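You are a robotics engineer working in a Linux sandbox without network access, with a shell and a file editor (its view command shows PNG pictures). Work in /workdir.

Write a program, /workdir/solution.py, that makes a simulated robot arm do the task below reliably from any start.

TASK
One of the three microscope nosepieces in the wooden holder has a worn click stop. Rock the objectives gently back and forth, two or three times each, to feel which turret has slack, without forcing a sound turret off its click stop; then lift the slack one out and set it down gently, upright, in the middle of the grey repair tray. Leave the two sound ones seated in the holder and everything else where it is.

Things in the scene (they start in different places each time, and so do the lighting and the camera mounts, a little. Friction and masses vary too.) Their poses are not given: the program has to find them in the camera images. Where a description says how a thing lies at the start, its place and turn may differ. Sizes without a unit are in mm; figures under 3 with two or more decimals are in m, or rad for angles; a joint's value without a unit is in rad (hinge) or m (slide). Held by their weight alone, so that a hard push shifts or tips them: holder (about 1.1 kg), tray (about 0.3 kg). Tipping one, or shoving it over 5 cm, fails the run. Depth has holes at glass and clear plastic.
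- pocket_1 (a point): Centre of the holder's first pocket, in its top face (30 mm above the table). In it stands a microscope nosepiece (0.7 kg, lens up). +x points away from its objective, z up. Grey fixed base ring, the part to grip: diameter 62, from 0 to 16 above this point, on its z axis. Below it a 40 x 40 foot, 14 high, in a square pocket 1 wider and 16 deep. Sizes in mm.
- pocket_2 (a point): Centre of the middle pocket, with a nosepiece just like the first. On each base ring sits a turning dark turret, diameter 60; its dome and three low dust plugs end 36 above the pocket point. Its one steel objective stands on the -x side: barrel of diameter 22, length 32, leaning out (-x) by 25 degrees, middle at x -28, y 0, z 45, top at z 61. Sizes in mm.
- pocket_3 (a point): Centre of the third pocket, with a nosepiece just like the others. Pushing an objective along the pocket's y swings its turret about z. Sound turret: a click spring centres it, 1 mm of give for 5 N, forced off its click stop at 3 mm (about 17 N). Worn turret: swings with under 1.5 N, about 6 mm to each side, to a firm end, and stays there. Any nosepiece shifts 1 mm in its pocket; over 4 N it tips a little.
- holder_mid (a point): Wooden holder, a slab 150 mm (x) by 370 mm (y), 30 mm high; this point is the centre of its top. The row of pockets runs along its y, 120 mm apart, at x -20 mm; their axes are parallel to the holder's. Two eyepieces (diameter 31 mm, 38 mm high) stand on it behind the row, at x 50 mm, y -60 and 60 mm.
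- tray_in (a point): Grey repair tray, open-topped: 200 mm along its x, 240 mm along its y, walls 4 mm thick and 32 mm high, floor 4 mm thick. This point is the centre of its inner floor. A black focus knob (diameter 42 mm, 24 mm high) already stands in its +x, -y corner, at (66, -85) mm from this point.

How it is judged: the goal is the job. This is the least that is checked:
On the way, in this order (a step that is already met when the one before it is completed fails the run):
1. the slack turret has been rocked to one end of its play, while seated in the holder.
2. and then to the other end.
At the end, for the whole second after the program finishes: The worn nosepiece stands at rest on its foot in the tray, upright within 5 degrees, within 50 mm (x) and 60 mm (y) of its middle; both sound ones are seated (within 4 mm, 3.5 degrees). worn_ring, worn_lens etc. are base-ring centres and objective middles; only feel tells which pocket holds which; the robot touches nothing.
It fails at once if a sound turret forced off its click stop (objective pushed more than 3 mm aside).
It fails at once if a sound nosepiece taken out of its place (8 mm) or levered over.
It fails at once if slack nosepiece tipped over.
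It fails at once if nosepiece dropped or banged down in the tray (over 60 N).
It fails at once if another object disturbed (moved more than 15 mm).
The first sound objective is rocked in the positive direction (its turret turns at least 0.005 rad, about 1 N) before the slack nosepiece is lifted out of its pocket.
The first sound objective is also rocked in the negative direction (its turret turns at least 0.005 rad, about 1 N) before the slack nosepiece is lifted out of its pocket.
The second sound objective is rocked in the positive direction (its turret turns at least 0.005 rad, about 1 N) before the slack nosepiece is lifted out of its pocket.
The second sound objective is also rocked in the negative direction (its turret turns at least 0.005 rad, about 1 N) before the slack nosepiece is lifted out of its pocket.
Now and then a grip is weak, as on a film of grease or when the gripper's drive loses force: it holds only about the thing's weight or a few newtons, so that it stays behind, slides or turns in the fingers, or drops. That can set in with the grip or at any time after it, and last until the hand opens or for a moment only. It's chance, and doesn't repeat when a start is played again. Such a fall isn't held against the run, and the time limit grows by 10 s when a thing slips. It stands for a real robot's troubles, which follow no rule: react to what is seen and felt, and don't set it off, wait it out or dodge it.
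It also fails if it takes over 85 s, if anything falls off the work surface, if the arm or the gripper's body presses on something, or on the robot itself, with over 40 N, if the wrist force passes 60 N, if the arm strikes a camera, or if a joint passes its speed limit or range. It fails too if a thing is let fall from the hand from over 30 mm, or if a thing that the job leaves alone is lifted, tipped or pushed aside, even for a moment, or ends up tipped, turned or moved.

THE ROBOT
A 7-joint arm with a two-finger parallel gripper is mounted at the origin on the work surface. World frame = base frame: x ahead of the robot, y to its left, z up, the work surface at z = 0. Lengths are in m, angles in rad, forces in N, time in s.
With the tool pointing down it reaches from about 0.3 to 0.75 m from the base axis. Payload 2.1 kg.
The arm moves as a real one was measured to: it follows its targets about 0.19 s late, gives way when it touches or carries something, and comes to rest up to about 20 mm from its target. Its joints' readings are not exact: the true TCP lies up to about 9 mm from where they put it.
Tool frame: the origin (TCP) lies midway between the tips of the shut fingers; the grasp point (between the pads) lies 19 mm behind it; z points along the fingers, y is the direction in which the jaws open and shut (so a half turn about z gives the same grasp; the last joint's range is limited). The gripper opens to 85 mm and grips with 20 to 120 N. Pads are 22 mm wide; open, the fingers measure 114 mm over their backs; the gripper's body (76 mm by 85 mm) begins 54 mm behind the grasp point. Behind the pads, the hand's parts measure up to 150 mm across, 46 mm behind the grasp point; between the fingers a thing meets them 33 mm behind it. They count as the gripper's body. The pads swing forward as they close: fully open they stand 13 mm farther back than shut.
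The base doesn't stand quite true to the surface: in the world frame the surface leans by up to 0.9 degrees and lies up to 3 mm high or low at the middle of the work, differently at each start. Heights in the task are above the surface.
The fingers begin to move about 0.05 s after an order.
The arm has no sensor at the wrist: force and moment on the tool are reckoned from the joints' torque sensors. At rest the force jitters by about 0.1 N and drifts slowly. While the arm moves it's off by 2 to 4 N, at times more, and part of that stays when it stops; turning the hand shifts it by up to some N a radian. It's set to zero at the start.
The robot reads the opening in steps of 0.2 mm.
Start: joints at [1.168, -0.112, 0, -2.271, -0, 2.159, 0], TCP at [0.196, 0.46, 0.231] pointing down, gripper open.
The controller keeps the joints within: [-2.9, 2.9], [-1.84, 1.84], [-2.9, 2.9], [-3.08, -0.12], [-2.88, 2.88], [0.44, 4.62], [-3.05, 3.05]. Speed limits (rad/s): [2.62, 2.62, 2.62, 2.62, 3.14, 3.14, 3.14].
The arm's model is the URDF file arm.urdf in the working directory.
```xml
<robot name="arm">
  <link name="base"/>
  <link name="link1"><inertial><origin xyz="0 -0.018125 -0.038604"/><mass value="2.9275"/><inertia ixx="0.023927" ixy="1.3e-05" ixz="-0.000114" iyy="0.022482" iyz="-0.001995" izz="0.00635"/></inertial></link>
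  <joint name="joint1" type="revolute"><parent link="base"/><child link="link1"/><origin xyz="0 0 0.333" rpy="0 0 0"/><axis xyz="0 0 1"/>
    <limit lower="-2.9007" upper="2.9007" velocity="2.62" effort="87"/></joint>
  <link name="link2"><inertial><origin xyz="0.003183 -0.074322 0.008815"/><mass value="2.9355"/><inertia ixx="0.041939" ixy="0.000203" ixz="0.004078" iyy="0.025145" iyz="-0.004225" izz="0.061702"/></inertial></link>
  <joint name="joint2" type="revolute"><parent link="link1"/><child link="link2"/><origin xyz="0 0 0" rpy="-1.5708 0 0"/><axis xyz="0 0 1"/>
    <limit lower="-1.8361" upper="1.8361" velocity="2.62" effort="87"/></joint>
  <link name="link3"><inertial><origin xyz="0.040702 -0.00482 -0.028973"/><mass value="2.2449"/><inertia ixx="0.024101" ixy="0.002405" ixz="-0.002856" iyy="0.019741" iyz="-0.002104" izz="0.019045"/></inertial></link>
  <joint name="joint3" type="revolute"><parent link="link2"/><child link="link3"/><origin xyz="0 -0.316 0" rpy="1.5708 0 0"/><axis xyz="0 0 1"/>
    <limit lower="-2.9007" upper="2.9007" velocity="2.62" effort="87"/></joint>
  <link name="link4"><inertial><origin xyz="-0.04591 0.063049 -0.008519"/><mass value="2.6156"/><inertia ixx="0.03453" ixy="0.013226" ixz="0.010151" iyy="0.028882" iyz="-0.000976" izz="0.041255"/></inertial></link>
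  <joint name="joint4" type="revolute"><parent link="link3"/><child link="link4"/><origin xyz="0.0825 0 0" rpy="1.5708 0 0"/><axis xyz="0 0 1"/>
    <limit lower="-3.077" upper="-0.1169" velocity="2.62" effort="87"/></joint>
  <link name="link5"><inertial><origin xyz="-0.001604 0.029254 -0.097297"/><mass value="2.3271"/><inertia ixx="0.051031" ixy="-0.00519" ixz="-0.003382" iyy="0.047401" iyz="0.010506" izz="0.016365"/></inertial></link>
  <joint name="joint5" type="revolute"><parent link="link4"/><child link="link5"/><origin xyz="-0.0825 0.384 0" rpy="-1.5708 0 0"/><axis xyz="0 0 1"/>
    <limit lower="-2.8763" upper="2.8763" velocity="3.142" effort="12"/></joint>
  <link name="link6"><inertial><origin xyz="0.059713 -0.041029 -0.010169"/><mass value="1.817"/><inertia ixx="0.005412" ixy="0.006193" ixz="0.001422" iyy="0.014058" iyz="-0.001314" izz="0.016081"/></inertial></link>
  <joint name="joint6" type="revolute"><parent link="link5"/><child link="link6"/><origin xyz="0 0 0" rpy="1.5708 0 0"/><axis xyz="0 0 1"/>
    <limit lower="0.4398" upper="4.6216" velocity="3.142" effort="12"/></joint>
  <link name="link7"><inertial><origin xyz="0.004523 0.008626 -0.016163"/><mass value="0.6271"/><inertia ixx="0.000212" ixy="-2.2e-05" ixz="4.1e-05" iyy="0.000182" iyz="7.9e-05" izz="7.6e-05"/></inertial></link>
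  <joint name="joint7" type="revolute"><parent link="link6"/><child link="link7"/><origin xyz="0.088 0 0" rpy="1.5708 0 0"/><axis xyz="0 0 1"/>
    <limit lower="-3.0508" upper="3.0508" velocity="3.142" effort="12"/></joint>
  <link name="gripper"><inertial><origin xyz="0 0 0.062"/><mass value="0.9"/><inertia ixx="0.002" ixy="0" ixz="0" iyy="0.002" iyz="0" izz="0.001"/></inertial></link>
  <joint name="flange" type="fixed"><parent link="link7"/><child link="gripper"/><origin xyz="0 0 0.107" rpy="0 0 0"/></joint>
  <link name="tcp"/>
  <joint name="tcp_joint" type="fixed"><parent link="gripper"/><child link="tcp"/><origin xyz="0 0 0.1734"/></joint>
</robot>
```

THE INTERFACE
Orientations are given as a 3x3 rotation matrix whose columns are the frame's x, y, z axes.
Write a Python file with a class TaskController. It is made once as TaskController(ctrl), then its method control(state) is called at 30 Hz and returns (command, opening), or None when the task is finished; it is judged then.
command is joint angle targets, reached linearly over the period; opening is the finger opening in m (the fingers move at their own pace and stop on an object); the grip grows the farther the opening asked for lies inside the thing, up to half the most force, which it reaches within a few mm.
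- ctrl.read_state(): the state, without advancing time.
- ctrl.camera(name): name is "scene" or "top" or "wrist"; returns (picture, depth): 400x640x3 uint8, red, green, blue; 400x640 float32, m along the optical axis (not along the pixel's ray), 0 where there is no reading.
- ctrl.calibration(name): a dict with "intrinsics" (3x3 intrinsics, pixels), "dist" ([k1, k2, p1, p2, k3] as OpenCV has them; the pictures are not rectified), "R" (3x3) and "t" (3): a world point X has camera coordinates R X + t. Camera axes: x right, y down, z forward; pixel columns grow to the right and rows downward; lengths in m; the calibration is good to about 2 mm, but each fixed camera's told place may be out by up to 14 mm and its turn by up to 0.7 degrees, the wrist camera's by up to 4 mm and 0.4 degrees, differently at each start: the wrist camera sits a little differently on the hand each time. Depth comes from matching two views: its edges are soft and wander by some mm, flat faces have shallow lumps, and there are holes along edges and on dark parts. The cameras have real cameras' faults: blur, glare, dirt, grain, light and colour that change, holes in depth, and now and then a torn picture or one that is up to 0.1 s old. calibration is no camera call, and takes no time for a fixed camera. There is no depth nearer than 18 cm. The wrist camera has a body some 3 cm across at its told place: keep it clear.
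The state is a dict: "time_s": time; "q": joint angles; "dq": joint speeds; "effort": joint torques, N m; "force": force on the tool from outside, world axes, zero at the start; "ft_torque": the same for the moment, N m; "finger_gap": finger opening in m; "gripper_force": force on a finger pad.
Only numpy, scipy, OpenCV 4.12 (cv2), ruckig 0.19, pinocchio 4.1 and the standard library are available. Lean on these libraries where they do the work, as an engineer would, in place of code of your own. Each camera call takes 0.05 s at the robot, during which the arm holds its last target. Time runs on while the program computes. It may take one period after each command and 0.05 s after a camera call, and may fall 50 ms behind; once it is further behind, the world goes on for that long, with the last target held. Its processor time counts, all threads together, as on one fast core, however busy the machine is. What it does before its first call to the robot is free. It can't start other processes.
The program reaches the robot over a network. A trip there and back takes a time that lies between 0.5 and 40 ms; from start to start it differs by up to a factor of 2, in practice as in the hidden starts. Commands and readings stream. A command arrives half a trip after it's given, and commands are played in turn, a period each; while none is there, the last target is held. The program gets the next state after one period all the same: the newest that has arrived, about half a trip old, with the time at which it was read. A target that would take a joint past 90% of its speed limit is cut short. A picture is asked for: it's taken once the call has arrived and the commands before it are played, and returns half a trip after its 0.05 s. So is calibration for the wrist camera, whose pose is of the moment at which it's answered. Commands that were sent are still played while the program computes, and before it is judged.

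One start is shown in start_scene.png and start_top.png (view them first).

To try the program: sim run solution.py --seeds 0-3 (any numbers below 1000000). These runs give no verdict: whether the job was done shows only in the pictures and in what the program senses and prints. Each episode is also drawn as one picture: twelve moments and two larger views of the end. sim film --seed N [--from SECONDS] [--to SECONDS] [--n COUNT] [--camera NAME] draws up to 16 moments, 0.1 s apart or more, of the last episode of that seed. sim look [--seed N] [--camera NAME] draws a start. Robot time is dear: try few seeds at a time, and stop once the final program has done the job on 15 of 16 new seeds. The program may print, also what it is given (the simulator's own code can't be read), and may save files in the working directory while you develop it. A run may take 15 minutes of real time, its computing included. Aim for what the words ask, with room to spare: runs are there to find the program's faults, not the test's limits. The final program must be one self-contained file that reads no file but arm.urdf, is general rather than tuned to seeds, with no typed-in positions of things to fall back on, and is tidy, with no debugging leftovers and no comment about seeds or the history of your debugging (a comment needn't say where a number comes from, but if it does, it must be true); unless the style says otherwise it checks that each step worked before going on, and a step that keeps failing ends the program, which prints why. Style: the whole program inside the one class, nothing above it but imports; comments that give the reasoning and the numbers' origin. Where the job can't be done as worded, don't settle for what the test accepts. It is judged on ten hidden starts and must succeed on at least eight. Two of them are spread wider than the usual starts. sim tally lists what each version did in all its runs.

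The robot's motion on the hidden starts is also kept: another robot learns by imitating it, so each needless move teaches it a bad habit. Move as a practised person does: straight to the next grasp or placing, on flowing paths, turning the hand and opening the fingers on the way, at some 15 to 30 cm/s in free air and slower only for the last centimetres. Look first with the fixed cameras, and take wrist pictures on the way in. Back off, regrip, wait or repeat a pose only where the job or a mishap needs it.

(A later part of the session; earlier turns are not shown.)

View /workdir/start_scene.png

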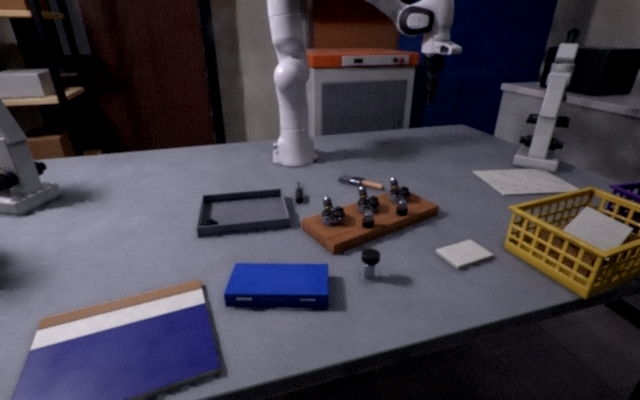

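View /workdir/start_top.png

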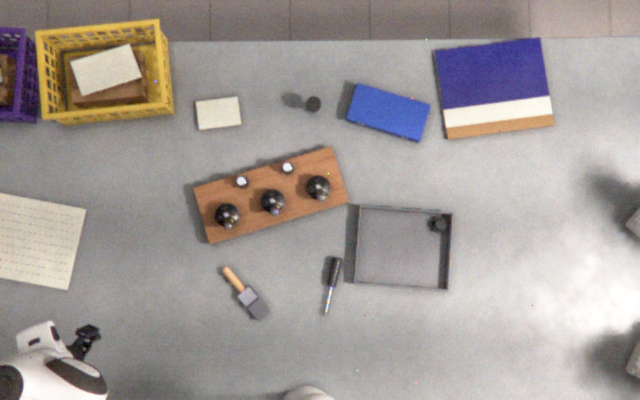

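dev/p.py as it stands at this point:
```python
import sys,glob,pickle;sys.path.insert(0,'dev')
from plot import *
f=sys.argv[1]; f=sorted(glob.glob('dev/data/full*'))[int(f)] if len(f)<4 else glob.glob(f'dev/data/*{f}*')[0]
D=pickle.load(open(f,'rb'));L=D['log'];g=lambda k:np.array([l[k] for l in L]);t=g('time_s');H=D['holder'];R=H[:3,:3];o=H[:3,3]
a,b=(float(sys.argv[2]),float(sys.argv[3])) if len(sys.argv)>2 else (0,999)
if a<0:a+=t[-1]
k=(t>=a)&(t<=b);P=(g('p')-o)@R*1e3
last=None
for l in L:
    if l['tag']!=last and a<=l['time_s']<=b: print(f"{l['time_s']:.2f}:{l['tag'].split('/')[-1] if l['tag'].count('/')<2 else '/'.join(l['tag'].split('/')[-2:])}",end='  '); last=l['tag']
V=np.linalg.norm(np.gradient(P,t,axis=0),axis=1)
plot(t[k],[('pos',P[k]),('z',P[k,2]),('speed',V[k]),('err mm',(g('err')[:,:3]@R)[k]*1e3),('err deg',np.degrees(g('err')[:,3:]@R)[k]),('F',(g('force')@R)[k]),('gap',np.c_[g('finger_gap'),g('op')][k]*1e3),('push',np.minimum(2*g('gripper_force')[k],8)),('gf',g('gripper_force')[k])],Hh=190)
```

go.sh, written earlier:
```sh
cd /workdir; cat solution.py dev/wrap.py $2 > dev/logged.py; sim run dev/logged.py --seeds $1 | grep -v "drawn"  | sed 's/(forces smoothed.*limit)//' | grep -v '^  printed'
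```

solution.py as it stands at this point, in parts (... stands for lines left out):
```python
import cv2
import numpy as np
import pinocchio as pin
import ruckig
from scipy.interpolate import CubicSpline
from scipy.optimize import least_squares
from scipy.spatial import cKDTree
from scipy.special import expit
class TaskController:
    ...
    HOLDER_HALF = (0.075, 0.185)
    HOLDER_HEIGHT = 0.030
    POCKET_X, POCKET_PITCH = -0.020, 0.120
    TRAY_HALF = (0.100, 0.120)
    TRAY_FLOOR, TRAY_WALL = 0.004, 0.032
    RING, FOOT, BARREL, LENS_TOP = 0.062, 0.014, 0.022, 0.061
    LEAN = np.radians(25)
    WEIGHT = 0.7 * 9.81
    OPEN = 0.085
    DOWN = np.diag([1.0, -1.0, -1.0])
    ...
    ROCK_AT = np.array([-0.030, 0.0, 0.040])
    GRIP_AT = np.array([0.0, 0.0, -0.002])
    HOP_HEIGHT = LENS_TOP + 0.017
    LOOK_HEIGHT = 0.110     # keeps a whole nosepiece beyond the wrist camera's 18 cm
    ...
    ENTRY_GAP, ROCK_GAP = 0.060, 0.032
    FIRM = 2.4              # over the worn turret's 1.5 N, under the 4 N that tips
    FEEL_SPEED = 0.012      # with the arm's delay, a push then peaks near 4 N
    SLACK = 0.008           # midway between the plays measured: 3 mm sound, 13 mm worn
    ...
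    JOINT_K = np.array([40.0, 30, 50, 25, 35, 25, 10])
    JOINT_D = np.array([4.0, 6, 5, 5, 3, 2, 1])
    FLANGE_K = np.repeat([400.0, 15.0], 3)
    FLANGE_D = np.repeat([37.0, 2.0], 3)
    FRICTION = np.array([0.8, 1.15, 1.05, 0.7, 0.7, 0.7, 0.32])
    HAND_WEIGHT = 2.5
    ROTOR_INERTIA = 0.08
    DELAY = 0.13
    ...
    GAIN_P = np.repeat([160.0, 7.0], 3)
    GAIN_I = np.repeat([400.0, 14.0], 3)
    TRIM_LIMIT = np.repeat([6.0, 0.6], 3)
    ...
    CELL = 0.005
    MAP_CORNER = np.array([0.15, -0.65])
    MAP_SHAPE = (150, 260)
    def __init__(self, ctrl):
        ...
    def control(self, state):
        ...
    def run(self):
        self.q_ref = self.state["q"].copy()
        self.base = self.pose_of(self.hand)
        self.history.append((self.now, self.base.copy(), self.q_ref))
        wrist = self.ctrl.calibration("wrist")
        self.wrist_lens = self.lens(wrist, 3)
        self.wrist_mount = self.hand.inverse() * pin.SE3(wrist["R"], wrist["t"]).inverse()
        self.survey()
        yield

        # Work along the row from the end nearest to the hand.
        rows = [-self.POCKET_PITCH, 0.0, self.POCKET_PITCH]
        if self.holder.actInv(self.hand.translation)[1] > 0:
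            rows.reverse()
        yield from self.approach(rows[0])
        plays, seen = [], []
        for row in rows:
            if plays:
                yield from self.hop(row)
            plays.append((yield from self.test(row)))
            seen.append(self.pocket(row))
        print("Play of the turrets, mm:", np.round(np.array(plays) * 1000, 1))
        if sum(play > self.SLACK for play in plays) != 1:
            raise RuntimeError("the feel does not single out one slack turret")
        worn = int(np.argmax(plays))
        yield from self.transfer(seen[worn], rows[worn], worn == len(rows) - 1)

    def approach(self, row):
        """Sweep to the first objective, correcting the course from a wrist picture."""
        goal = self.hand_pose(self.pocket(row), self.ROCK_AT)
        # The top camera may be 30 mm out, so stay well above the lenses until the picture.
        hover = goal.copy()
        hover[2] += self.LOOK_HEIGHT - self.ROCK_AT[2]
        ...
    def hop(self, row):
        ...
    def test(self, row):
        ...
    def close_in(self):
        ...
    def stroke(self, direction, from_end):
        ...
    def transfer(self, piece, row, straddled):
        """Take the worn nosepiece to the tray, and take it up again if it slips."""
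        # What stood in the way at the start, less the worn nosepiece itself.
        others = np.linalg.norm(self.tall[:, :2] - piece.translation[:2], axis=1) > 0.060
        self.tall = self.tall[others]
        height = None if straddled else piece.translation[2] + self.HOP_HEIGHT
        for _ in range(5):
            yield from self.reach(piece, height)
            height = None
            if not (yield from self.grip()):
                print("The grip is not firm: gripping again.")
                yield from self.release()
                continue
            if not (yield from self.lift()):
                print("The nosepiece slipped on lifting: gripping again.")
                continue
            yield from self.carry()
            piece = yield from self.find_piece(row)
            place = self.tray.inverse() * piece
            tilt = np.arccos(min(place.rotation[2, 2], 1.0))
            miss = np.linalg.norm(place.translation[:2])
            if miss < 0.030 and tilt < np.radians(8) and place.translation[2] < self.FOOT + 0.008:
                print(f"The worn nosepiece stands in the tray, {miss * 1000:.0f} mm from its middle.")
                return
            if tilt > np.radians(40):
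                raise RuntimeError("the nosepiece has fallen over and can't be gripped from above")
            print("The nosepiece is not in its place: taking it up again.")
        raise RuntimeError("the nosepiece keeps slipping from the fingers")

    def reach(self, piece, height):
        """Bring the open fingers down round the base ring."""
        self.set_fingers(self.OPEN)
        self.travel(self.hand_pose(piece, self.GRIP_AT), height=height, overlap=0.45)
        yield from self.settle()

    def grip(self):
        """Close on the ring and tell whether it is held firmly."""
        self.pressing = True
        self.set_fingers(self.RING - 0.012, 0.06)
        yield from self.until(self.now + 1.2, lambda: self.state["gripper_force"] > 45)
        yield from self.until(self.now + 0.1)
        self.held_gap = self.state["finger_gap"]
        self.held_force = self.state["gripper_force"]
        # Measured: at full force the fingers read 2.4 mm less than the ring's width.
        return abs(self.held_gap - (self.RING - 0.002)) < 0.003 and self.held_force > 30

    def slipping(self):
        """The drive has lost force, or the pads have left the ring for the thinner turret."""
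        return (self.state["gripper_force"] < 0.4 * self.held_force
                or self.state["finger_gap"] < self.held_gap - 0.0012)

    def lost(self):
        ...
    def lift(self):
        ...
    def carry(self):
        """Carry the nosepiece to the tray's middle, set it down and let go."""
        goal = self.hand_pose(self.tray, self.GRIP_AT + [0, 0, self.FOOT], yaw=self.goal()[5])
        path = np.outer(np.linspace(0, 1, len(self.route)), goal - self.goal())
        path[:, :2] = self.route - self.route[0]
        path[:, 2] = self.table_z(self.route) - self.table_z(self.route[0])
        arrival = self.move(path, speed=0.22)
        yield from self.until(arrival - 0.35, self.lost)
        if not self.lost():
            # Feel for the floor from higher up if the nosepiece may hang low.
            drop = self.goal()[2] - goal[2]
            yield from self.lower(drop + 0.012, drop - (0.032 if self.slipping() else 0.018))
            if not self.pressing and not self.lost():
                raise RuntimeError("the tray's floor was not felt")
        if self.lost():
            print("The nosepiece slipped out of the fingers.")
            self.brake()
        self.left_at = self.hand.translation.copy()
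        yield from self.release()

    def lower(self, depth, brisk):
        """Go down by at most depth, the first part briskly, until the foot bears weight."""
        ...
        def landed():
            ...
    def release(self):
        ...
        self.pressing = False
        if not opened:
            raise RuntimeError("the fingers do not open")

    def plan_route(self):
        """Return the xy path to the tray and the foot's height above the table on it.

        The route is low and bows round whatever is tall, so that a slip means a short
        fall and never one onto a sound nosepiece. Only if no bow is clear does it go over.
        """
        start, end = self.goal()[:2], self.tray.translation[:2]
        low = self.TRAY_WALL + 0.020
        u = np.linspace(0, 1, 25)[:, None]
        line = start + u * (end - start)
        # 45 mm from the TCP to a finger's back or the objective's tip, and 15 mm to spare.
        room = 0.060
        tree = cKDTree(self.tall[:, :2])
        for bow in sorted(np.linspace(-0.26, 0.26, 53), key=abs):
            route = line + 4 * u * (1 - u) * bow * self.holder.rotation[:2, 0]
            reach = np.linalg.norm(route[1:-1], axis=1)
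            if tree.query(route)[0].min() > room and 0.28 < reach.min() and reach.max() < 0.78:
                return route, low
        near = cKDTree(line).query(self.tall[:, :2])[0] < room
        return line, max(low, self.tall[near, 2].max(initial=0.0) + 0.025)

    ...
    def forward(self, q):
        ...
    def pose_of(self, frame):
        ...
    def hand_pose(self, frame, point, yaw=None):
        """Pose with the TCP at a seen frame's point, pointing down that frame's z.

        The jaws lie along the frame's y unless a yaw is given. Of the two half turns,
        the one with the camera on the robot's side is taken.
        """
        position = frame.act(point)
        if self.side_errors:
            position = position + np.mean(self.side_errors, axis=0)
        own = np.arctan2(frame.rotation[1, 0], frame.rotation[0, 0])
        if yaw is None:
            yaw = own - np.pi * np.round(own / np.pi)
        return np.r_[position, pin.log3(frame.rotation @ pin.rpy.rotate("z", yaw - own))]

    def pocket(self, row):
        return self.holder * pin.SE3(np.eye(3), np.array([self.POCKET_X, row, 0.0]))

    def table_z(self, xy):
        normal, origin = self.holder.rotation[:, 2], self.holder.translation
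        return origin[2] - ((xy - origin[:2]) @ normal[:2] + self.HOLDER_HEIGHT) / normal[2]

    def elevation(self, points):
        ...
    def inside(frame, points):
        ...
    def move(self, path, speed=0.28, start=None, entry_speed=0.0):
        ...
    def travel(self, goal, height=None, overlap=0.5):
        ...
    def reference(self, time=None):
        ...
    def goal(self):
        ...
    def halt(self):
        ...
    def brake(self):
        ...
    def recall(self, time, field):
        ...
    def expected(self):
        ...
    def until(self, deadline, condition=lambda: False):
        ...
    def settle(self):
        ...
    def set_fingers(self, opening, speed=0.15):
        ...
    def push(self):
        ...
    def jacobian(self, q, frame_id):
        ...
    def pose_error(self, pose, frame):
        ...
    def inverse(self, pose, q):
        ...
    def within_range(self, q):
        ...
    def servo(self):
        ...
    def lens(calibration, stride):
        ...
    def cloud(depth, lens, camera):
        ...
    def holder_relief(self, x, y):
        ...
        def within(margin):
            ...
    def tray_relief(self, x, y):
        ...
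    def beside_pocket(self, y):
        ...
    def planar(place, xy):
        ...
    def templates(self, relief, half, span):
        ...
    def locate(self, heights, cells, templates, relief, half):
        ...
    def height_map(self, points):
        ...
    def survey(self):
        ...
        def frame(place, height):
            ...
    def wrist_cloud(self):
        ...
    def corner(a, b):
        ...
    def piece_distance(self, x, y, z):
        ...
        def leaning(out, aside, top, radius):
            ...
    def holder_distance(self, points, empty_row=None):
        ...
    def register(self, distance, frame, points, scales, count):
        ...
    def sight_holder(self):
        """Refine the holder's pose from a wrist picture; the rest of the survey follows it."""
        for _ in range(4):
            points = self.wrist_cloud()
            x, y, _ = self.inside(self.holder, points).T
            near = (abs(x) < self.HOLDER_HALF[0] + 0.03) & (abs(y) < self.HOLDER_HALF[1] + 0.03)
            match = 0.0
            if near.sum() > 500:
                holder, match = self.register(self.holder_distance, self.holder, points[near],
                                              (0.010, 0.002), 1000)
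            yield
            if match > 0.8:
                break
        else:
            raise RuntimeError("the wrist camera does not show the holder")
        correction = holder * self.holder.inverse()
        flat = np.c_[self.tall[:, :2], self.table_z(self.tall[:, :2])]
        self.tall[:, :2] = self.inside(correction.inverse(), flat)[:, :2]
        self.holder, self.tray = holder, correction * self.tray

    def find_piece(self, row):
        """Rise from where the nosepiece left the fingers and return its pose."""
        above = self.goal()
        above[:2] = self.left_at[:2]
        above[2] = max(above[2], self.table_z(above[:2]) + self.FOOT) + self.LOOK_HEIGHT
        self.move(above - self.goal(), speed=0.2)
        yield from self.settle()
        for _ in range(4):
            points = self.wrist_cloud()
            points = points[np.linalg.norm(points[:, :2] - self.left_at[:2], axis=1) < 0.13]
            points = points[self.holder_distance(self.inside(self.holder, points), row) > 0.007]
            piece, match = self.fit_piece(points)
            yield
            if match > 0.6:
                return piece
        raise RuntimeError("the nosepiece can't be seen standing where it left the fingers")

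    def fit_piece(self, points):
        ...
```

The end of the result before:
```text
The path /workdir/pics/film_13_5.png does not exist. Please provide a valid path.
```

```bash
cd /workdir; python3 - <<'E'
s=open('solution.py').read()
def R(a,b):
    global s
    assert s.count(a)==1,a
    s=s.replace(a,b)
def between(a,b,new):
    global s
    i=s.index(a);j=s.index(b,i); s=s[:i]+new+s[j:]
R('''        worn = int(np.argmax(plays))
''','''        worn = int(np.argmax(plays))

        # The joint readings err by about 2 mm more from one pocket to the next. Turn the
        # survey to the row as the hand found it, so that the tray is placed likewise.
        last = seen[-1].translation
        turn = pin.Quaternion.FromTwoVectors(self.pocket(rows[0]).translation - last,
                                             seen[0].translation - last).matrix()
        self.correct_survey(pin.SE3(turn, last - turn @ last))
''')
between('''        correction = holder * self.holder.inverse()''','''    def find_piece''','''        self.correct_survey(holder * self.holder.inverse())

    def correct_survey(self, correction):
        feet = np.c_[self.tall[:, :2], self.table_z(self.tall[:, :2])]
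        self.tall[:, :2] = self.inside(correction.inverse(), feet)[:, :2]
        self.holder, self.tray = correction * self.holder, correction * self.tray

''')
between('''        for _ in range(5):
            yield from self.reach''','''    def reach''','''        for _ in range(5):
            yield from self.reach(piece, height)
            height = None
            if not (yield from self.grip()):
                print("The grip is not firm: gripping again.")
                yield from self.release()
                continue
            slipped_at = yield from self.lift()
            if slipped_at is None:
                yield from self.carry()
            else:
                print("The nosepiece slipped on lifting.")
                # Its foot has not left the seat, so it still stands where it stood.
                if slipped_at < self.FOOT - 0.004:
                    continue
            piece = yield from self.find_piece(row)
            place = self.tray.inverse() * piece
            tilt = np.arccos(min(place.rotation[2, 2], 1.0))
            miss = np.linalg.norm(place.translation[:2])
            # The fit is good to some 3 degrees, but on a flat floor nothing leans a little.
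            upright = tilt < np.radians(10)
            if upright and miss < 0.025:
                print(f"The worn nosepiece stands in the tray, {miss * 1000:.0f} mm from its middle.")
                return
            if tilt > np.radians(40):
                raise RuntimeError("the nosepiece has fallen over and can't be gripped from above")
            if upright:
                yaw = np.arctan2(piece.rotation[1, 0], piece.rotation[0, 0])
                piece.rotation = self.turned_to(self.holder, yaw)
            print("The nosepiece is not in its place: taking it up again.")
        raise RuntimeError("the nosepiece keeps slipping from the fingers")

''')
between('''    def slipping''','''    def carry''','''    def slid(self):
        """The pads have left the ring for the turret, which is 2 mm thinner."""
        return self.state["finger_gap"] < self.held_gap - 0.0012

    def slipping(self):
        return self.slid() or self.state["gripper_force"] < 0.4 * self.held_force

    def lost(self):
        return self.state["finger_gap"] < self.RING - 0.008

    def lift(self):
        """Draw the foot straight out of its seat.

        On a slip, put the nosepiece back, let go, and return how far it had risen.
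        """
        self.route, clearance = self.plan_route()
        up = self.holder.rotation[:, 2]
        seat = self.goal()
        rise = max(clearance + self.FOOT + self.GRIP_AT[2] - self.elevation(seat[:3]), 0.025)
        self.load_goal, self.pressing = self.WEIGHT, False
        top = self.move(np.r_[up * rise, 0, 0, 0], speed=0.08 + rise / 2)
        if not (yield from self.until(top - 0.18, self.slipping)):
            return None
        # The pads overlap the ring by 12 mm, all of which has slid if they have left it.
        risen = self.hand.translation[2] - seat[2] - 0.012 * self.slid()
        self.halt()
        self.left_at = seat[:3]
        if risen > 0.004 and not self.lost():
            yield from self.lower(self.goal()[2] - seat[2], 0.0)
        yield from self.release()
        return risen

''')
R('''            yield from self.lower(drop + 0.012, drop - (0.032 if self.slipping() else 0.018))''','''            yield from self.lower(drop + 0.018, drop - (0.032 if self.slipping() else 0.020))''')
R('''        if self.lost():
            print("The nosepiece slipped out of the fingers.")
            self.brake()
        self.left_at = self.hand.translation.copy()
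''','''        self.left_at = self.hand.translation.copy()
        if self.lost():
            print("The nosepiece slipped out of the fingers.")
            self.brake()
''')
between('''        The route is low''','''        near = cKDTree''','''        The route is low: the shortest Bezier curve that bows round whatever is tall, so
        that a slip means a short fall, never onto a sound nosepiece. Failing that, it
        goes straight over the top.
        """
        start, end = self.goal()[:2], self.tray.translation[:2]
        low = self.TRAY_WALL + 0.020
        # 45 mm from the TCP to a finger's back or the objective's tip, and 15 mm to spare.
        room = 0.060
        u = np.linspace(0, 1, 30)[:, None]
        line = start + (2 * u ** 2 - u ** 3) * (end - start)
        bows = np.mgrid[-9:10, -9:10].reshape(2, -1, 1, 1) * 0.03
        routes = line + (3 * u * (1 - u) * ((1 - u) * bows[0] + u * bows[1])
                         * self.holder.rotation[:2, 0])
        clear = cKDTree(self.tall[:, :2]).query(routes, distance_upper_bound=room)[0] > room
        # Nearer to the base than 0.33 m, joint 4 comes close to its limit.
        reach = np.linalg.norm(routes, axis=2)
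        ends = np.linalg.norm([start, end], axis=1)
        clear &= (reach > min(0.33, *ends) - 1e-6) & (reach < max(0.75, *ends) + 1e-6)
        lengths = np.linalg.norm(np.diff(routes, axis=1), axis=2).sum(axis=1)
        lengths[~clear.all(axis=1)] = np.inf
        if lengths.min() < np.inf:
            return routes[lengths.argmin()], low
''')
between('''        own = np.arctan2(frame''','''    def pocket''','''        if yaw is None:
            yaw = np.arctan(frame.rotation[1, 0] / frame.rotation[0, 0])
        return np.r_[position, pin.log3(self.turned_to(frame, yaw))]

    @staticmethod
    def turned_to(frame, yaw):
        """The frame's rotation, turned about its own z until its x has this heading."""
        own = np.arctan2(frame.rotation[1, 0], frame.rotation[0, 0])
        return frame.rotation @ pin.rpy.rotate("z", yaw - own)

''')
R('''            points = points[self.holder_distance(self.inside(self.holder, points), row) > 0.007]
            piece, match = self.fit_piece(points)
''','''            # Most points lie on a floor, whose height may be some mm off the survey's.
            local = self.inside(self.holder, points)
            local[:, 2] -= np.median(self.holder_distance(local, row))
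            piece, match = self.fit_piece(points[self.holder_distance(local, row) > 0.007])
''')
open('solution.py','w').write(s)
E
cat > dev/drop.py <<'E'

_W=TaskController
class TaskController(_W):
    "test rig: lets go on purpose part-way through the first carry"
    t0=None;done=False
    def control(s,st):
        import random
        tag=s.stack()
        if s.t0 is None and tag.endswith('carry'): s.t0=st['time_s']+random.uniform(.1,2.); print('drop after',s.t0-st['time_s'])
        act=s.t0 is not None and not s.done and st['time_s']>s.t0
        if act and st['time_s']>s.t0+.3: st=dict(st,finger_gap=.05,gripper_force=0.)
        r=super().control(st)
        if act and r is not None:
            if 'release' in s.stack(): s.done=True; s.opening=.064
            return r[0],.064
        return r
E
bash dev/go.sh 5-8; ls pics
```

```text
seed 5: ran (34.07 s)
  peaks : {'wrist_N': 10.29, 'joint_speed': 0.25}
     loc [ 0.434 -0.155 -0.134] 0.95 loc [ 0.605  0.23  -0.242] 0.74 t=2.3 fit [ 7.7 -2.7 11.2] [ 0.2 -0.7  0.6] 0.96 4858
     t=3.3 fit [-1.4  1.  -1.4] [0.1 0.1 0.1] 0.96 5857
     t=9.8 fit [-2.  -0.7 -1.3] [-0.2  0.2 -0. ] 0.97 5224
     t=16.0 fit [-2.4 -1.5 -1.9] [-0.2  0.3 -0. ] 0.97 5720
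    Play of the turrets, mm: [ 2.5  2.6 13.2]
     t=32.6 fit [ 6.2 -0.1  0.4] [-0.2 -0.7  0.3] 0.95 306
    The worn nosepiece stands in the tray, 2 mm from its middle.
    _1799218738334443625.pkl peak push [4.2, 3.3, 3.4] side [-0.8, -1.6, -1.6] holder [ 0.44 -0.16  0.03] -0.14 tray [0.61 0.22 0.01]
seed 6: ran (32.42 s, 0.07 s of it while the program computed)
  peaks : {'wrist_N': 8.65, 'joint_speed': 0.21}
     loc [ 0.566  0.204 -0.069] 0.95 loc [ 0.498 -0.2   -0.079] 0.72 t=1.8 fit [13.6  4.   5.3] [-0.3 -0.7 -0.4] 0.96 4390
     t=2.9 fit [-2.4  1.1 -1.3] [-0.1  0.   0.6] 0.98 6341
     t=9.8 fit [-1.9  0.  -1.5] [-0.1  0.2  0.1] 0.97 5669
     t=16.2 fit [-2.2 -1.1 -1.8] [-0.2  0.1  0. ] 0.97 6096
    Play of the turrets, mm: [ 2.7  2.7 13.9]
     t=31.0 fit [ 5.3 -0.6 -0.4] [-1.2  1.   1.6] 0.95 309
    The worn nosepiece stands in the tray, 2 mm from its middle.
    _1799218729567168788.pkl peak push [3.1, 3.0, 3.6] side [-1.5, -1.9, -1.6] holder [0.58 0.21 0.04] -0.08 tray [ 0.5  -0.2   0.02]
seed 7: ran (34.47 s)
  peaks : {'wrist_N': 9.38, 'joint_speed': 0.24}
     loc [ 0.57  -0.257 -0.153] 0.95 loc [0.486 0.176 0.164] 0.74 t=2.8 fit [ 1.7 -4.   7.6] [-0.  -1.3 -0. ] 0.96 4706
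     t=3.8 fit [-2.4  0.7 -1.2] [-0.   0.1  0.2] 0.97 6147
     t=13.2 fit [-2.9 -0.4 -2.1] [-0.2  0.2 -0.1] 0.97 5559
     t=19.6 fit [-3.1 -0.8 -2.1] [-0.1  0.3 -0. ] 0.96 6038
    Play of the turrets, mm: [13.3  2.7  2.8]
     t=33.0 fit [5.5 0.5 0.6] [ 0.6 -0.9 -1.7] 0.94 311
    The worn nosepiece stands in the tray, 4 mm from its middle.
    _1799218739238595291.pkl peak push [3.1, 3.1, 3.0] side [1.2, 0.3, 0.0] holder [ 0.57 -0.26  0.03] -0.18 tray [0.49 0.17 0.02]
seed 8: ran (31.18 s)
  peaks : {'wrist_N': 9.04, 'joint_speed': 0.19}
     loc [0.521 0.092 0.165] 0.93 loc [ 0.492 -0.285 -0.066] 0.71 t=1.7 fit [10.4  8.1  0.1] [-0.4 -0.7  1. ] 0.96 4706
     t=2.8 fit [-1.6 -1.6 -1.7] [ 0.1  0.1 -0.2] 0.97 6365
     t=9.1 fit [-1.7 -1.  -1. ] [-0.2  0.1  0.1] 0.97 5603
     t=15.4 fit [-1.9 -1.2 -1.6] [-0.2  0.3  0. ] 0.96 6115
    Play of the turrets, mm: [ 2.7  2.5 13.5]
     t=29.8 fit [ 5.5 -0.6 -0.9] [-1.   0.7  1.4] 0.94 318
    The worn nosepiece stands in the tray, 3 mm from its middle.
    _1799218735550173651.pkl peak push [3.1, 3.3, 3.3] side [1.1, 0.9, 0.9] holder [0.53 0.1  0.04] 0.17 tray [ 0.5  -0.28  0.01]
4 run
film_10_0.png
film_10_1.png
film_11_0.png
film_12_0.png
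film_18_1.png
film_18_2.png
film_18_3.png
film_18_4.png
film_18_5.png
film_18_6.png
film_22_5.png
film_22_6.png
film_22_7.png
film_22_8.png
look_1.png
look_2.png
look_3.png
look_4.png
look_5.png
look_6.png
look_7.png
```

View /workdir/pics/film_22_7.png

```bash
cd /workdir; python3 dev/p.py 595291 -14 999;  bash dev/go.sh 10-13 dev/drop.py
```

View /workdir/m.png

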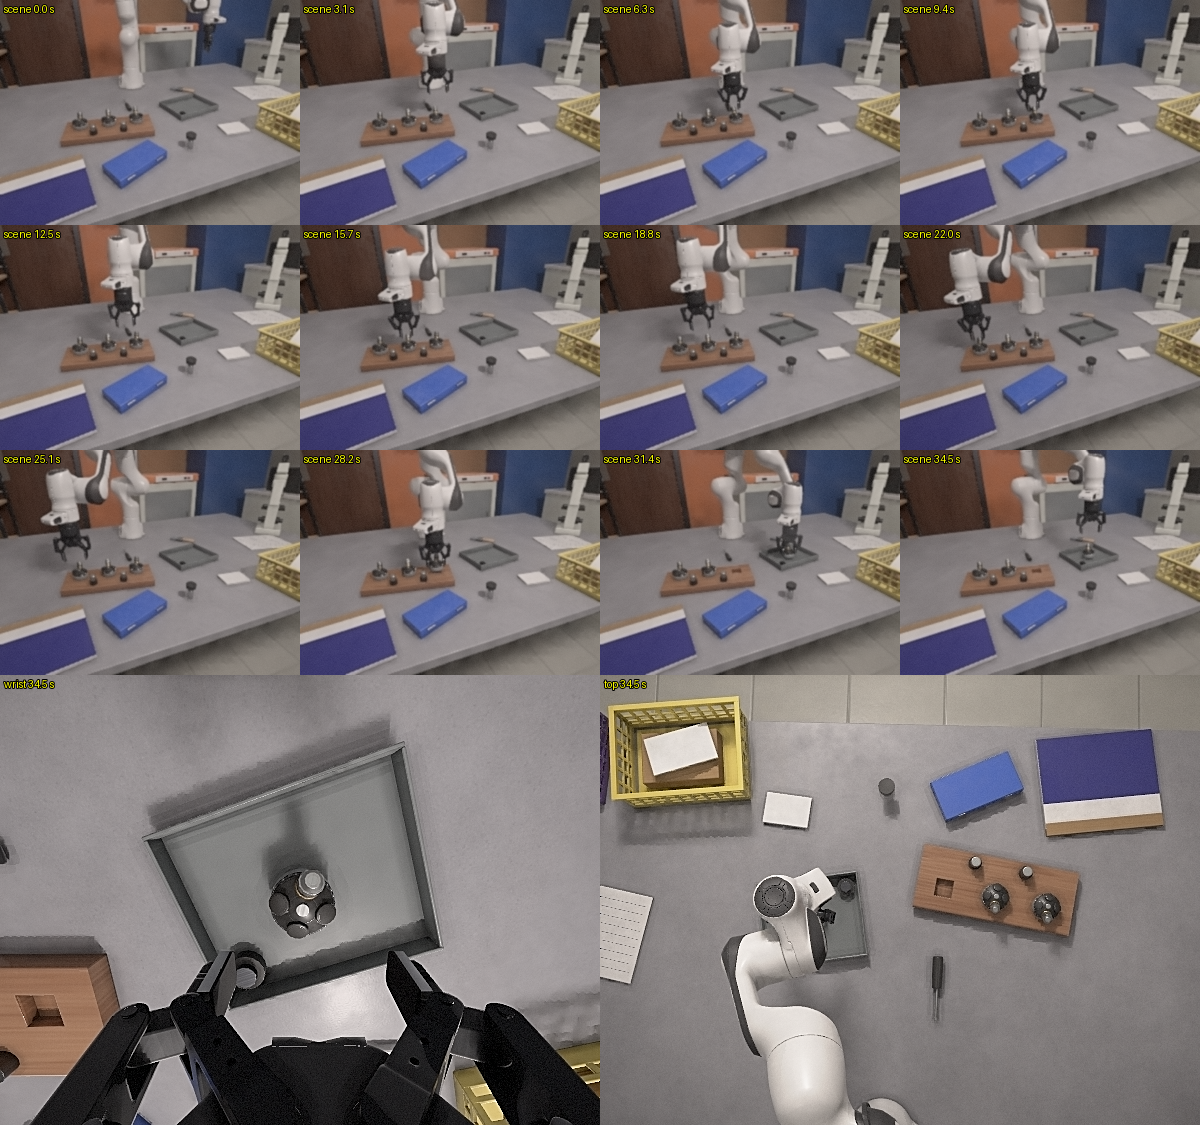

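```text
19.05:settle  19.62:sight_holder  19.73:close_in  20.23:stroke  24.70:reach/settle  27.07:grip  27.73:lift  28.23:carry  29.80:carry/lower  31.60:carry/release  32.00:find_piece/settle  33.03:find_piece  seed 10: ran (39.33 s, 0.05 s of it while the program computed)
  peaks : {'wrist_N': 8.18, 'joint_speed': 0.38}
     loc [ 0.648  0.136 -0.21 ] 0.95 loc [ 0.547 -0.268  0.169] 0.73 t=2.2 fit [ 16.2 -14.7   8.1] [-0.4 -0.7  0. ] 0.95 4573
     t=3.3 fit [-3.4  0.3 -1.8] [-0.1  0.   0.5] 0.96 6223
     t=12.4 fit [-1.7  0.6 -0.9] [-0.1  0.3  0. ] 0.97 5598
     t=18.8 fit [-2.  -0.1 -2.4] [-0.1  0.1 -0. ] 0.96 6194
    Play of the turrets, mm: [12.4  2.5  2.6]
    drop after 0.6256077271106939
    The nosepiece slipped out of the fingers.
     t=29.5 fit [ 3.2  0.9 -0.8] [0.1 0.3 8. ] 0.91 233
    The nosepiece is not in its place: taking it up again.
     t=37.9 fit [ 5.7 -0.9 -0.4] [-0.9  0.5 -1.4] 0.95 316
    The worn nosepiece stands in the tray, 8 mm from its middle.
    _1799218898947903862.pkl peak push [3.3, 3.4, 3.2] side [3.1, 2.0, 1.4] holder [0.66 0.12 0.03] -0.22 tray [ 0.55 -0.28  0.  ]
seed 11: ran (38.59 s, 0.07 s of it while the program computed)
  peaks : {'wrist_N': 10.53, 'joint_speed': 0.42}
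     loc [ 0.483  0.092 -0.273] 0.95 loc [ 0.421 -0.277 -0.176] 0.69 t=1.9 fit [29.6  7.6  1.4] [ 0.1 -1.5 -0.2] 0.96 4667
     t=3.0 fit [-1.  -1.1 -1.2] [-0.  -0.   0.2] 0.97 6458
     t=9.8 fit [-2.  -0.4 -0.1] [-0.1  0.2  0.1] 0.97 5581
     t=18.8 fit [-1.7 -1.  -0.3] [-0.2  0.1  0. ] 0.96 6076
    Play of the turrets, mm: [ 2.5 12.9  2.5]
    drop after 0.23371888413691266
    The nosepiece slipped out of the fingers.
     t=28.7 fit [ 5.3 -4.1  0.5] [-1.3  0.3 -2.2] 0.93 272
    The nosepiece is not in its place: taking it up again.
     t=37.2 fit [ 5.9  2.1 -0.2] [-1.2  0.2  4.1] 0.93 319
    The worn nosepiece stands in the tray, 2 mm from its middle.
    _1799218889645808356.pkl peak push [3.1, 3.6, 3.2] side [-1.5, -1.7, -1.8] holder [0.51 0.09 0.03] -0.29 tray [ 0.44 -0.28  0.01]
seed 12: ran (39.1 s, 0.05 s of it while the program computed)
  peaks : {'wrist_N': 10.71, 'joint_speed': 0.32}
     loc [ 0.512 -0.139 -0.201] 0.95 loc [ 0.585  0.308 -0.19 ] 0.72 t=2.5 fit [  9.4 -15.7  15.8] [-1.1 -1.6  0.8] 0.97 5091
     t=3.5 fit [-2.   1.1 -1.7] [0.  0.1 0.2] 0.97 6158
     t=9.9 fit [-1.7 -0.9 -1.8] [-0.2  0.2 -0. ] 0.97 5510
     t=16.3 fit [-2.2 -1.  -2.5] [-0.2  0.3 -0.1] 0.97 5968
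    Play of the turrets, mm: [ 2.7  2.9 13.6]
    drop after 0.6117287320935709
    The nosepiece slipped out of the fingers.
     t=28.9 fit [ 6.1 -1.6  0.9] [-0.3 -1.1 -0.2] 0.94 212
    The nosepiece is not in its place: taking it up again.
     t=37.7 fit [ 6.3 -0.9  0.5] [-0.9 -1.7 -0.2] 0.93 302
    The worn nosepiece stands in the tray, 2 mm from its middle.
    _1799218893547488114.pkl peak push [3.4, 3.5, 2.9] side [0.3, -0.1, -0.5] holder [ 0.51 -0.16  0.04] -0.2 tray [0.59 0.29 0.01]
seed 13: ran (33.18 s, 0.06 s of it while the program computed)
  peaks : {'wrist_N': 9.63, 'joint_speed': 0.28}
     loc [ 0.55  -0.232 -0.144] 0.95 loc [ 0.501  0.17  -0.255] 0.71 t=2.8 fit [-12.4 -15.8   3.8] [-0.5 -0.   0.4] 0.96 4704
     t=3.8 fit [-1.   0.8 -1.5] [0.  0.2 0.1] 0.97 6363
     t=10.6 fit [-2.4 -1.3 -1.6] [-0.2  0.2  0.1] 0.98 5600
     t=19.9 fit [-2.5 -1.3 -1.9] [-0.1  0.3 -0.1] 0.98 6067
    Play of the turrets, mm: [ 2.7 13.6  2.8]
    drop after 1.5625875577636954
    The nosepiece slipped out of the fingers.
     t=31.4 fit [-6.  -2.2 15.4] [-5.3  6.  18.4] 0.49 270
     t=31.5 fit [-5.2 -3.2 16.2] [-5.2  1.8 11.3] 0.44 276
     t=31.6 fit [-6.4 -2.4 15.6] [-6.2  7.8 14.4] 0.49 268
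     t=31.8 fit [-6.1 -2.5 15.5] [-6.8  7.  18.6] 0.46 271
    Stopped: the nosepiece can't be seen standing where it left the fingers
    _1799218875234849165.pkl peak push [3.2, 3.1, 2.9] side [-2.6, -2.5, -2.5] holder [ 0.53 -0.25  0.04] -0.16 tray [0.49 0.15 0.01]
4 run
```

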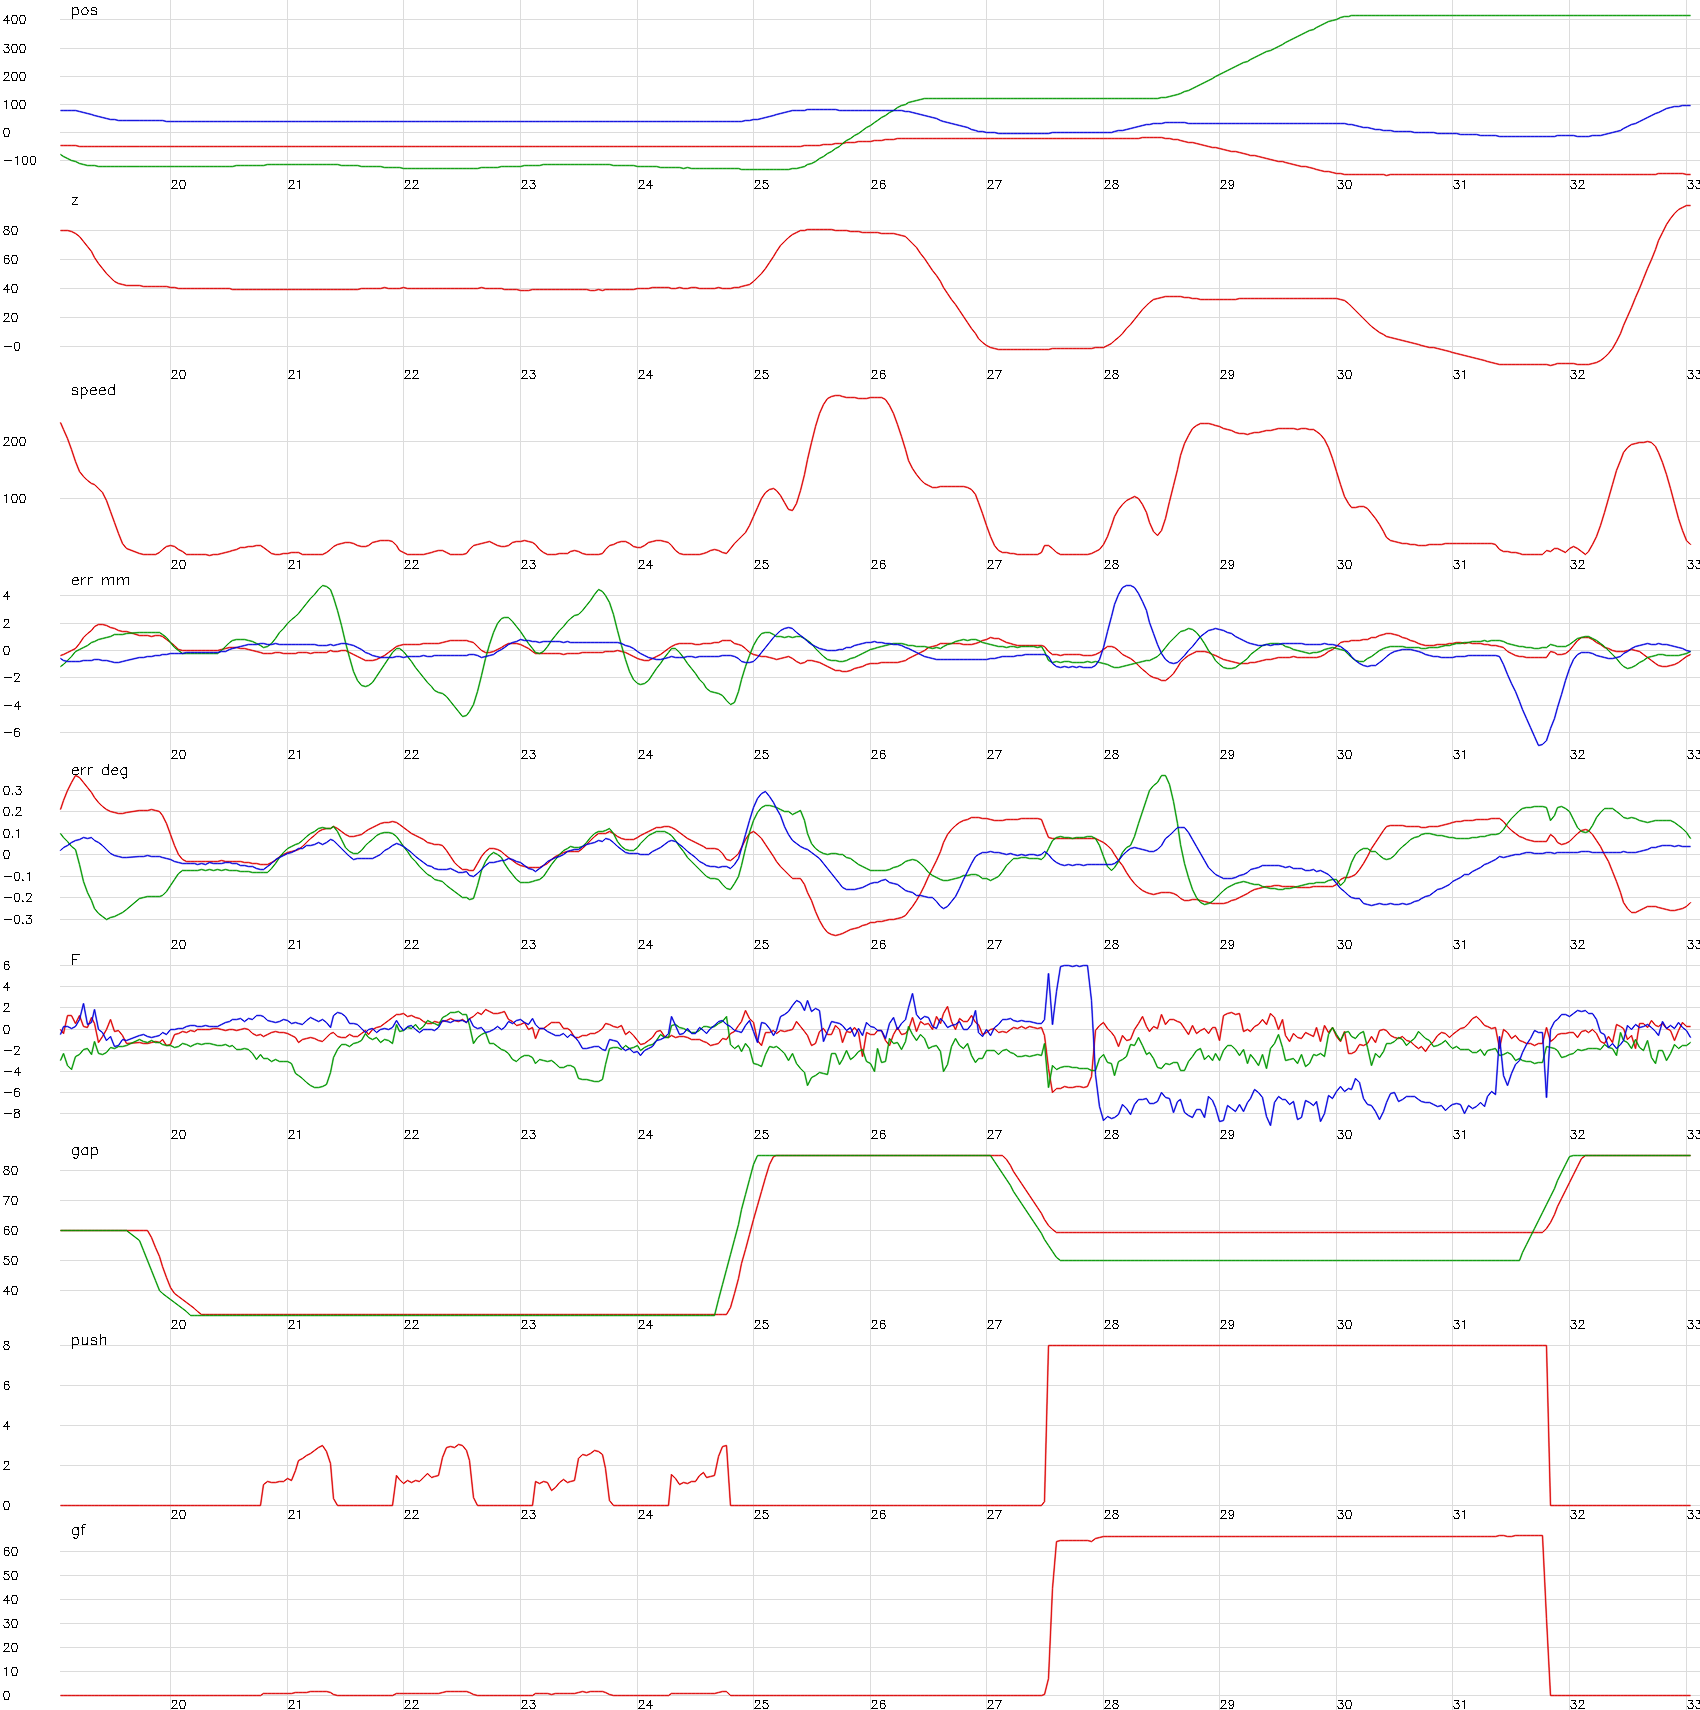

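```bash
cd /workdir; ls pics | grep _13.png; cp pics/film_*_13.png m.png
```

View /workdir/m.png

```text
film_26_13.png
```

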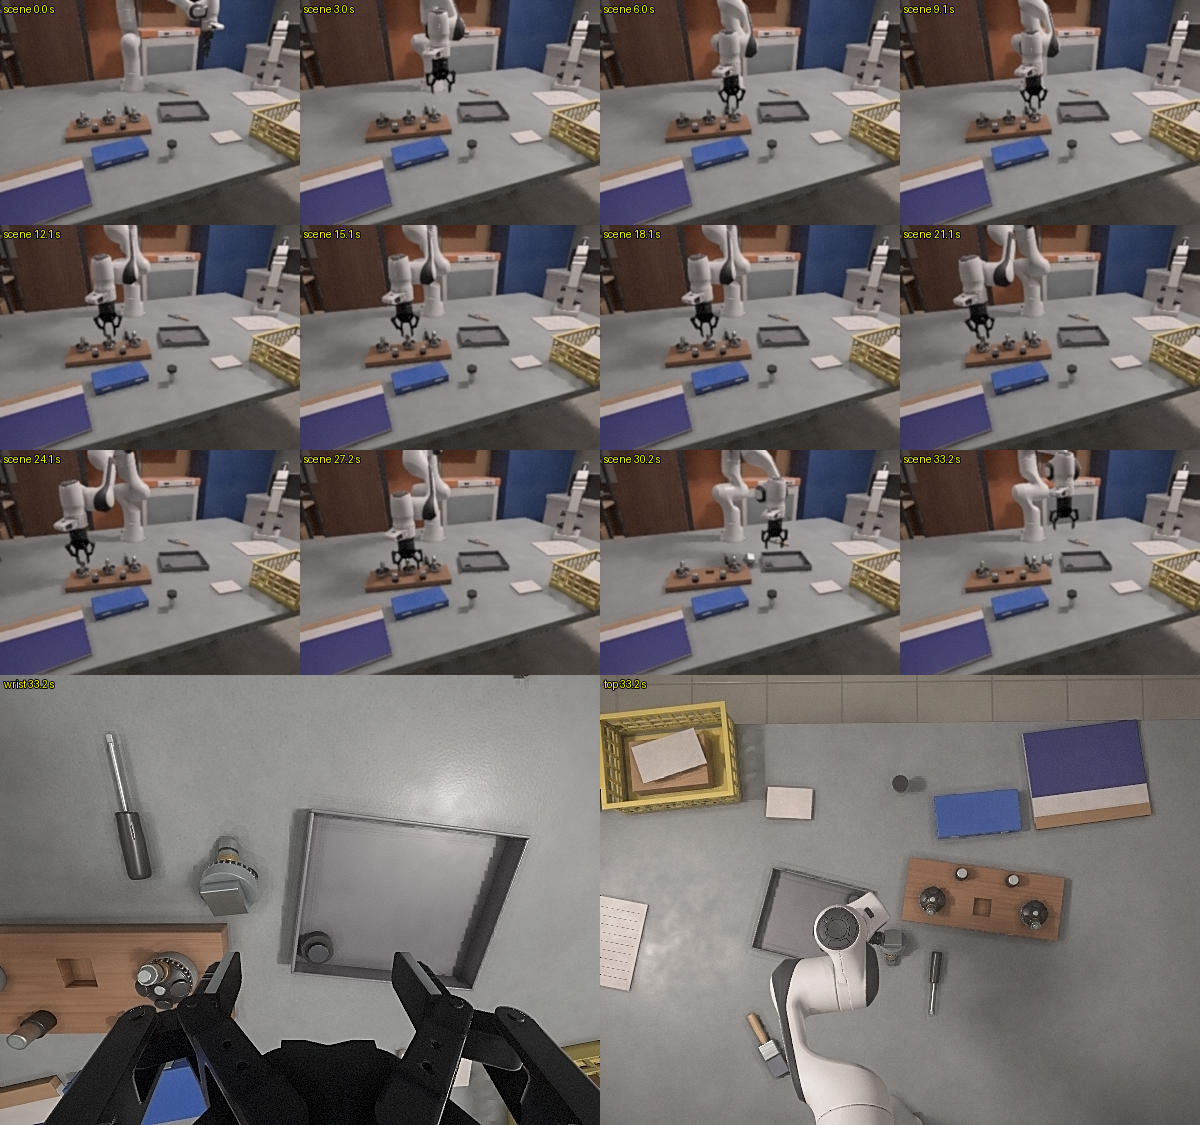

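```bash
cd /workdir; cat > dev/t9.py <<'E'
import sys,glob,pickle,itertools,time;sys.path[:0]=['dev','.']
import numpy as np,pinocchio as pin
from solution import TaskController as T
D=pickle.load(open(glob.glob('dev/data/*588776.pkl')[0],'rb'));L=[l for l in D['log'] if 25.4<l['time_s']<26.2]
for l in L: print(round(l['time_s'],2),l['tag'][-12:],'z',round((l['p'][2]-L[0]['p'][2])*1e3,1),'ref',round((l['ref'][2]-L[0]['p'][2])*1e3,1),round(l['finger_gap']*1e3,1),round(l['gripper_force'],1),l['force'][2].round(1))
c=T(None);rng=np.random.default_rng(0);out=[]
for f in sorted(glob.glob('dev/data/full*'))[1:]:
    D=pickle.load(open(f,'rb'));L=D['log'];H=pin.SE3(D['holder']);m=[]
    for k,g in itertools.groupby(L,lambda l:'stroke' in l['tag']):
        if not k: continue
        g=list(g);y=np.array([H.actInv(l['p'])[1] for l in g]);p=np.array([2*l['gripper_force'] for l in g])
        if np.ptp(y)>.02: m.append(p[(y>y.min()+.003)&(y<y.max()-.003)].max().round(2))
    print(m,end=' ')
    P=D['clouds'][0][1].astype(float);H1=pin.SE3(D['clouds'][1][2])
    for mag in(.03,.04,.05):
      for a in rng.uniform(0,6.28,3):
        H0=H1*pin.SE3(pin.exp3(rng.normal(0,.015,3)),np.r_[mag*np.cos(a),mag*np.sin(a),rng.uniform(-.022,.022)])
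        x,y,_=c.inside(H0,P).T; near=(abs(x)<.105)&(abs(y)<.215); t=time.process_time()
        Hn,mt=c.register(c.holder_distance,H0,P[near],(.01,.002),1000); out.append((mag,np.linalg.norm(Hn.translation-H1.translation),mt,time.process_time()-t))
o=np.array(out);print()
for mag in(.03,.04,.05):
    k=o[:,0]==mag;bad=o[k,1]>.003;print(mag,bad.mean(),'bad match',o[k][bad][:,1:3].round(3).tolist(),'good min',o[k,2][~bad].min(),o[k,3].mean())
E
OMP_NUM_THREADS=1 python3 dev/t9.py
```

```text
25.41 ransfer/grip z 0.0 ref -0.7 59.8 64.5 5.6
25.44 ransfer/grip z 0.0 ref -0.7 59.8 64.3 4.1
25.48 ransfer/lift z -0.0 ref -0.7 59.8 64.3 3.9
25.51 ransfer/lift z -0.0 ref -0.7 59.8 64.3 3.9
25.54 ransfer/lift z 0.0 ref -0.5 59.8 64.3 3.9
25.57 ransfer/lift z -0.0 ref 0.1 59.8 64.5 1.5
25.61 ransfer/lift z -0.0 ref 1.2 59.8 64.4 0.8
25.64 ransfer/lift z 0.0 ref 3.0 59.8 64.4 0.2
25.68 ransfer/lift z 0.2 ref 5.3 59.8 63.9 -4.4
25.71 ransfer/lift z 0.6 ref 7.8 59.8 62.7 -4.9
25.74 ransfer/lift z 1.7 ref 10.5 59.8 60.0 -5.0
25.77 ransfer/lift z 3.6 ref 13.1 59.8 55.2 -4.7
25.81 ransfer/lift z 6.2 ref 15.8 59.8 48.0 -4.5
25.84 ransfer/lift z 9.2 ref 18.5 59.0 53.5 -3.3
25.88 r/lift/lower z 12.5 ref 21.1 58.2 56.8 -3.5
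25.91 r/lift/lower z 16.0 ref 21.1 56.8 58.2 -4.1
25.94 r/lift/lower z 19.4 ref 20.9 55.8 58.1 -2.2
25.98 lift/release z 23.0 ref 20.4 51.3 0.0 -1.2
26.01 lift/release z 26.6 ref 20.4 50.1 0.0 -1.4
26.04 lift/release z 29.7 ref 20.4 50.1 0.0 0.9
26.07 lift/release z 31.7 ref 20.4 51.9 0.0 1.9
26.11 lift/release z 32.4 ref 20.4 54.6 0.0 1.4
26.14 lift/release z 32.1 ref 20.4 57.2 0.0 1.1
26.18 lift/release z 31.3 ref 20.4 59.8 0.0 2.0
[np.float64(1.32)] [np.float64(1.54)] [np.float64(1.41)] [np.float64(1.53)] [np.float64(1.29)] [np.float64(1.3)] [np.float64(1.28)] [np.float64(1.42)] [np.float64(1.32)] [np.float64(1.58)] [np.float64(1.4)] [np.float64(1.37)] [np.float64(1.48)] [np.float64(1.35)] 
0.03 0.0 bad match [] good min 0.895644283121597 0.03885311473809524
0.04 0.0 bad match [] good min 0.8620352250489237 0.040008889928571496
0.05 0.047619047619047616 bad match [[0.044, 0.211], [0.082, 0.181]] good min 0.8332069749810462 0.042592100738095266
```

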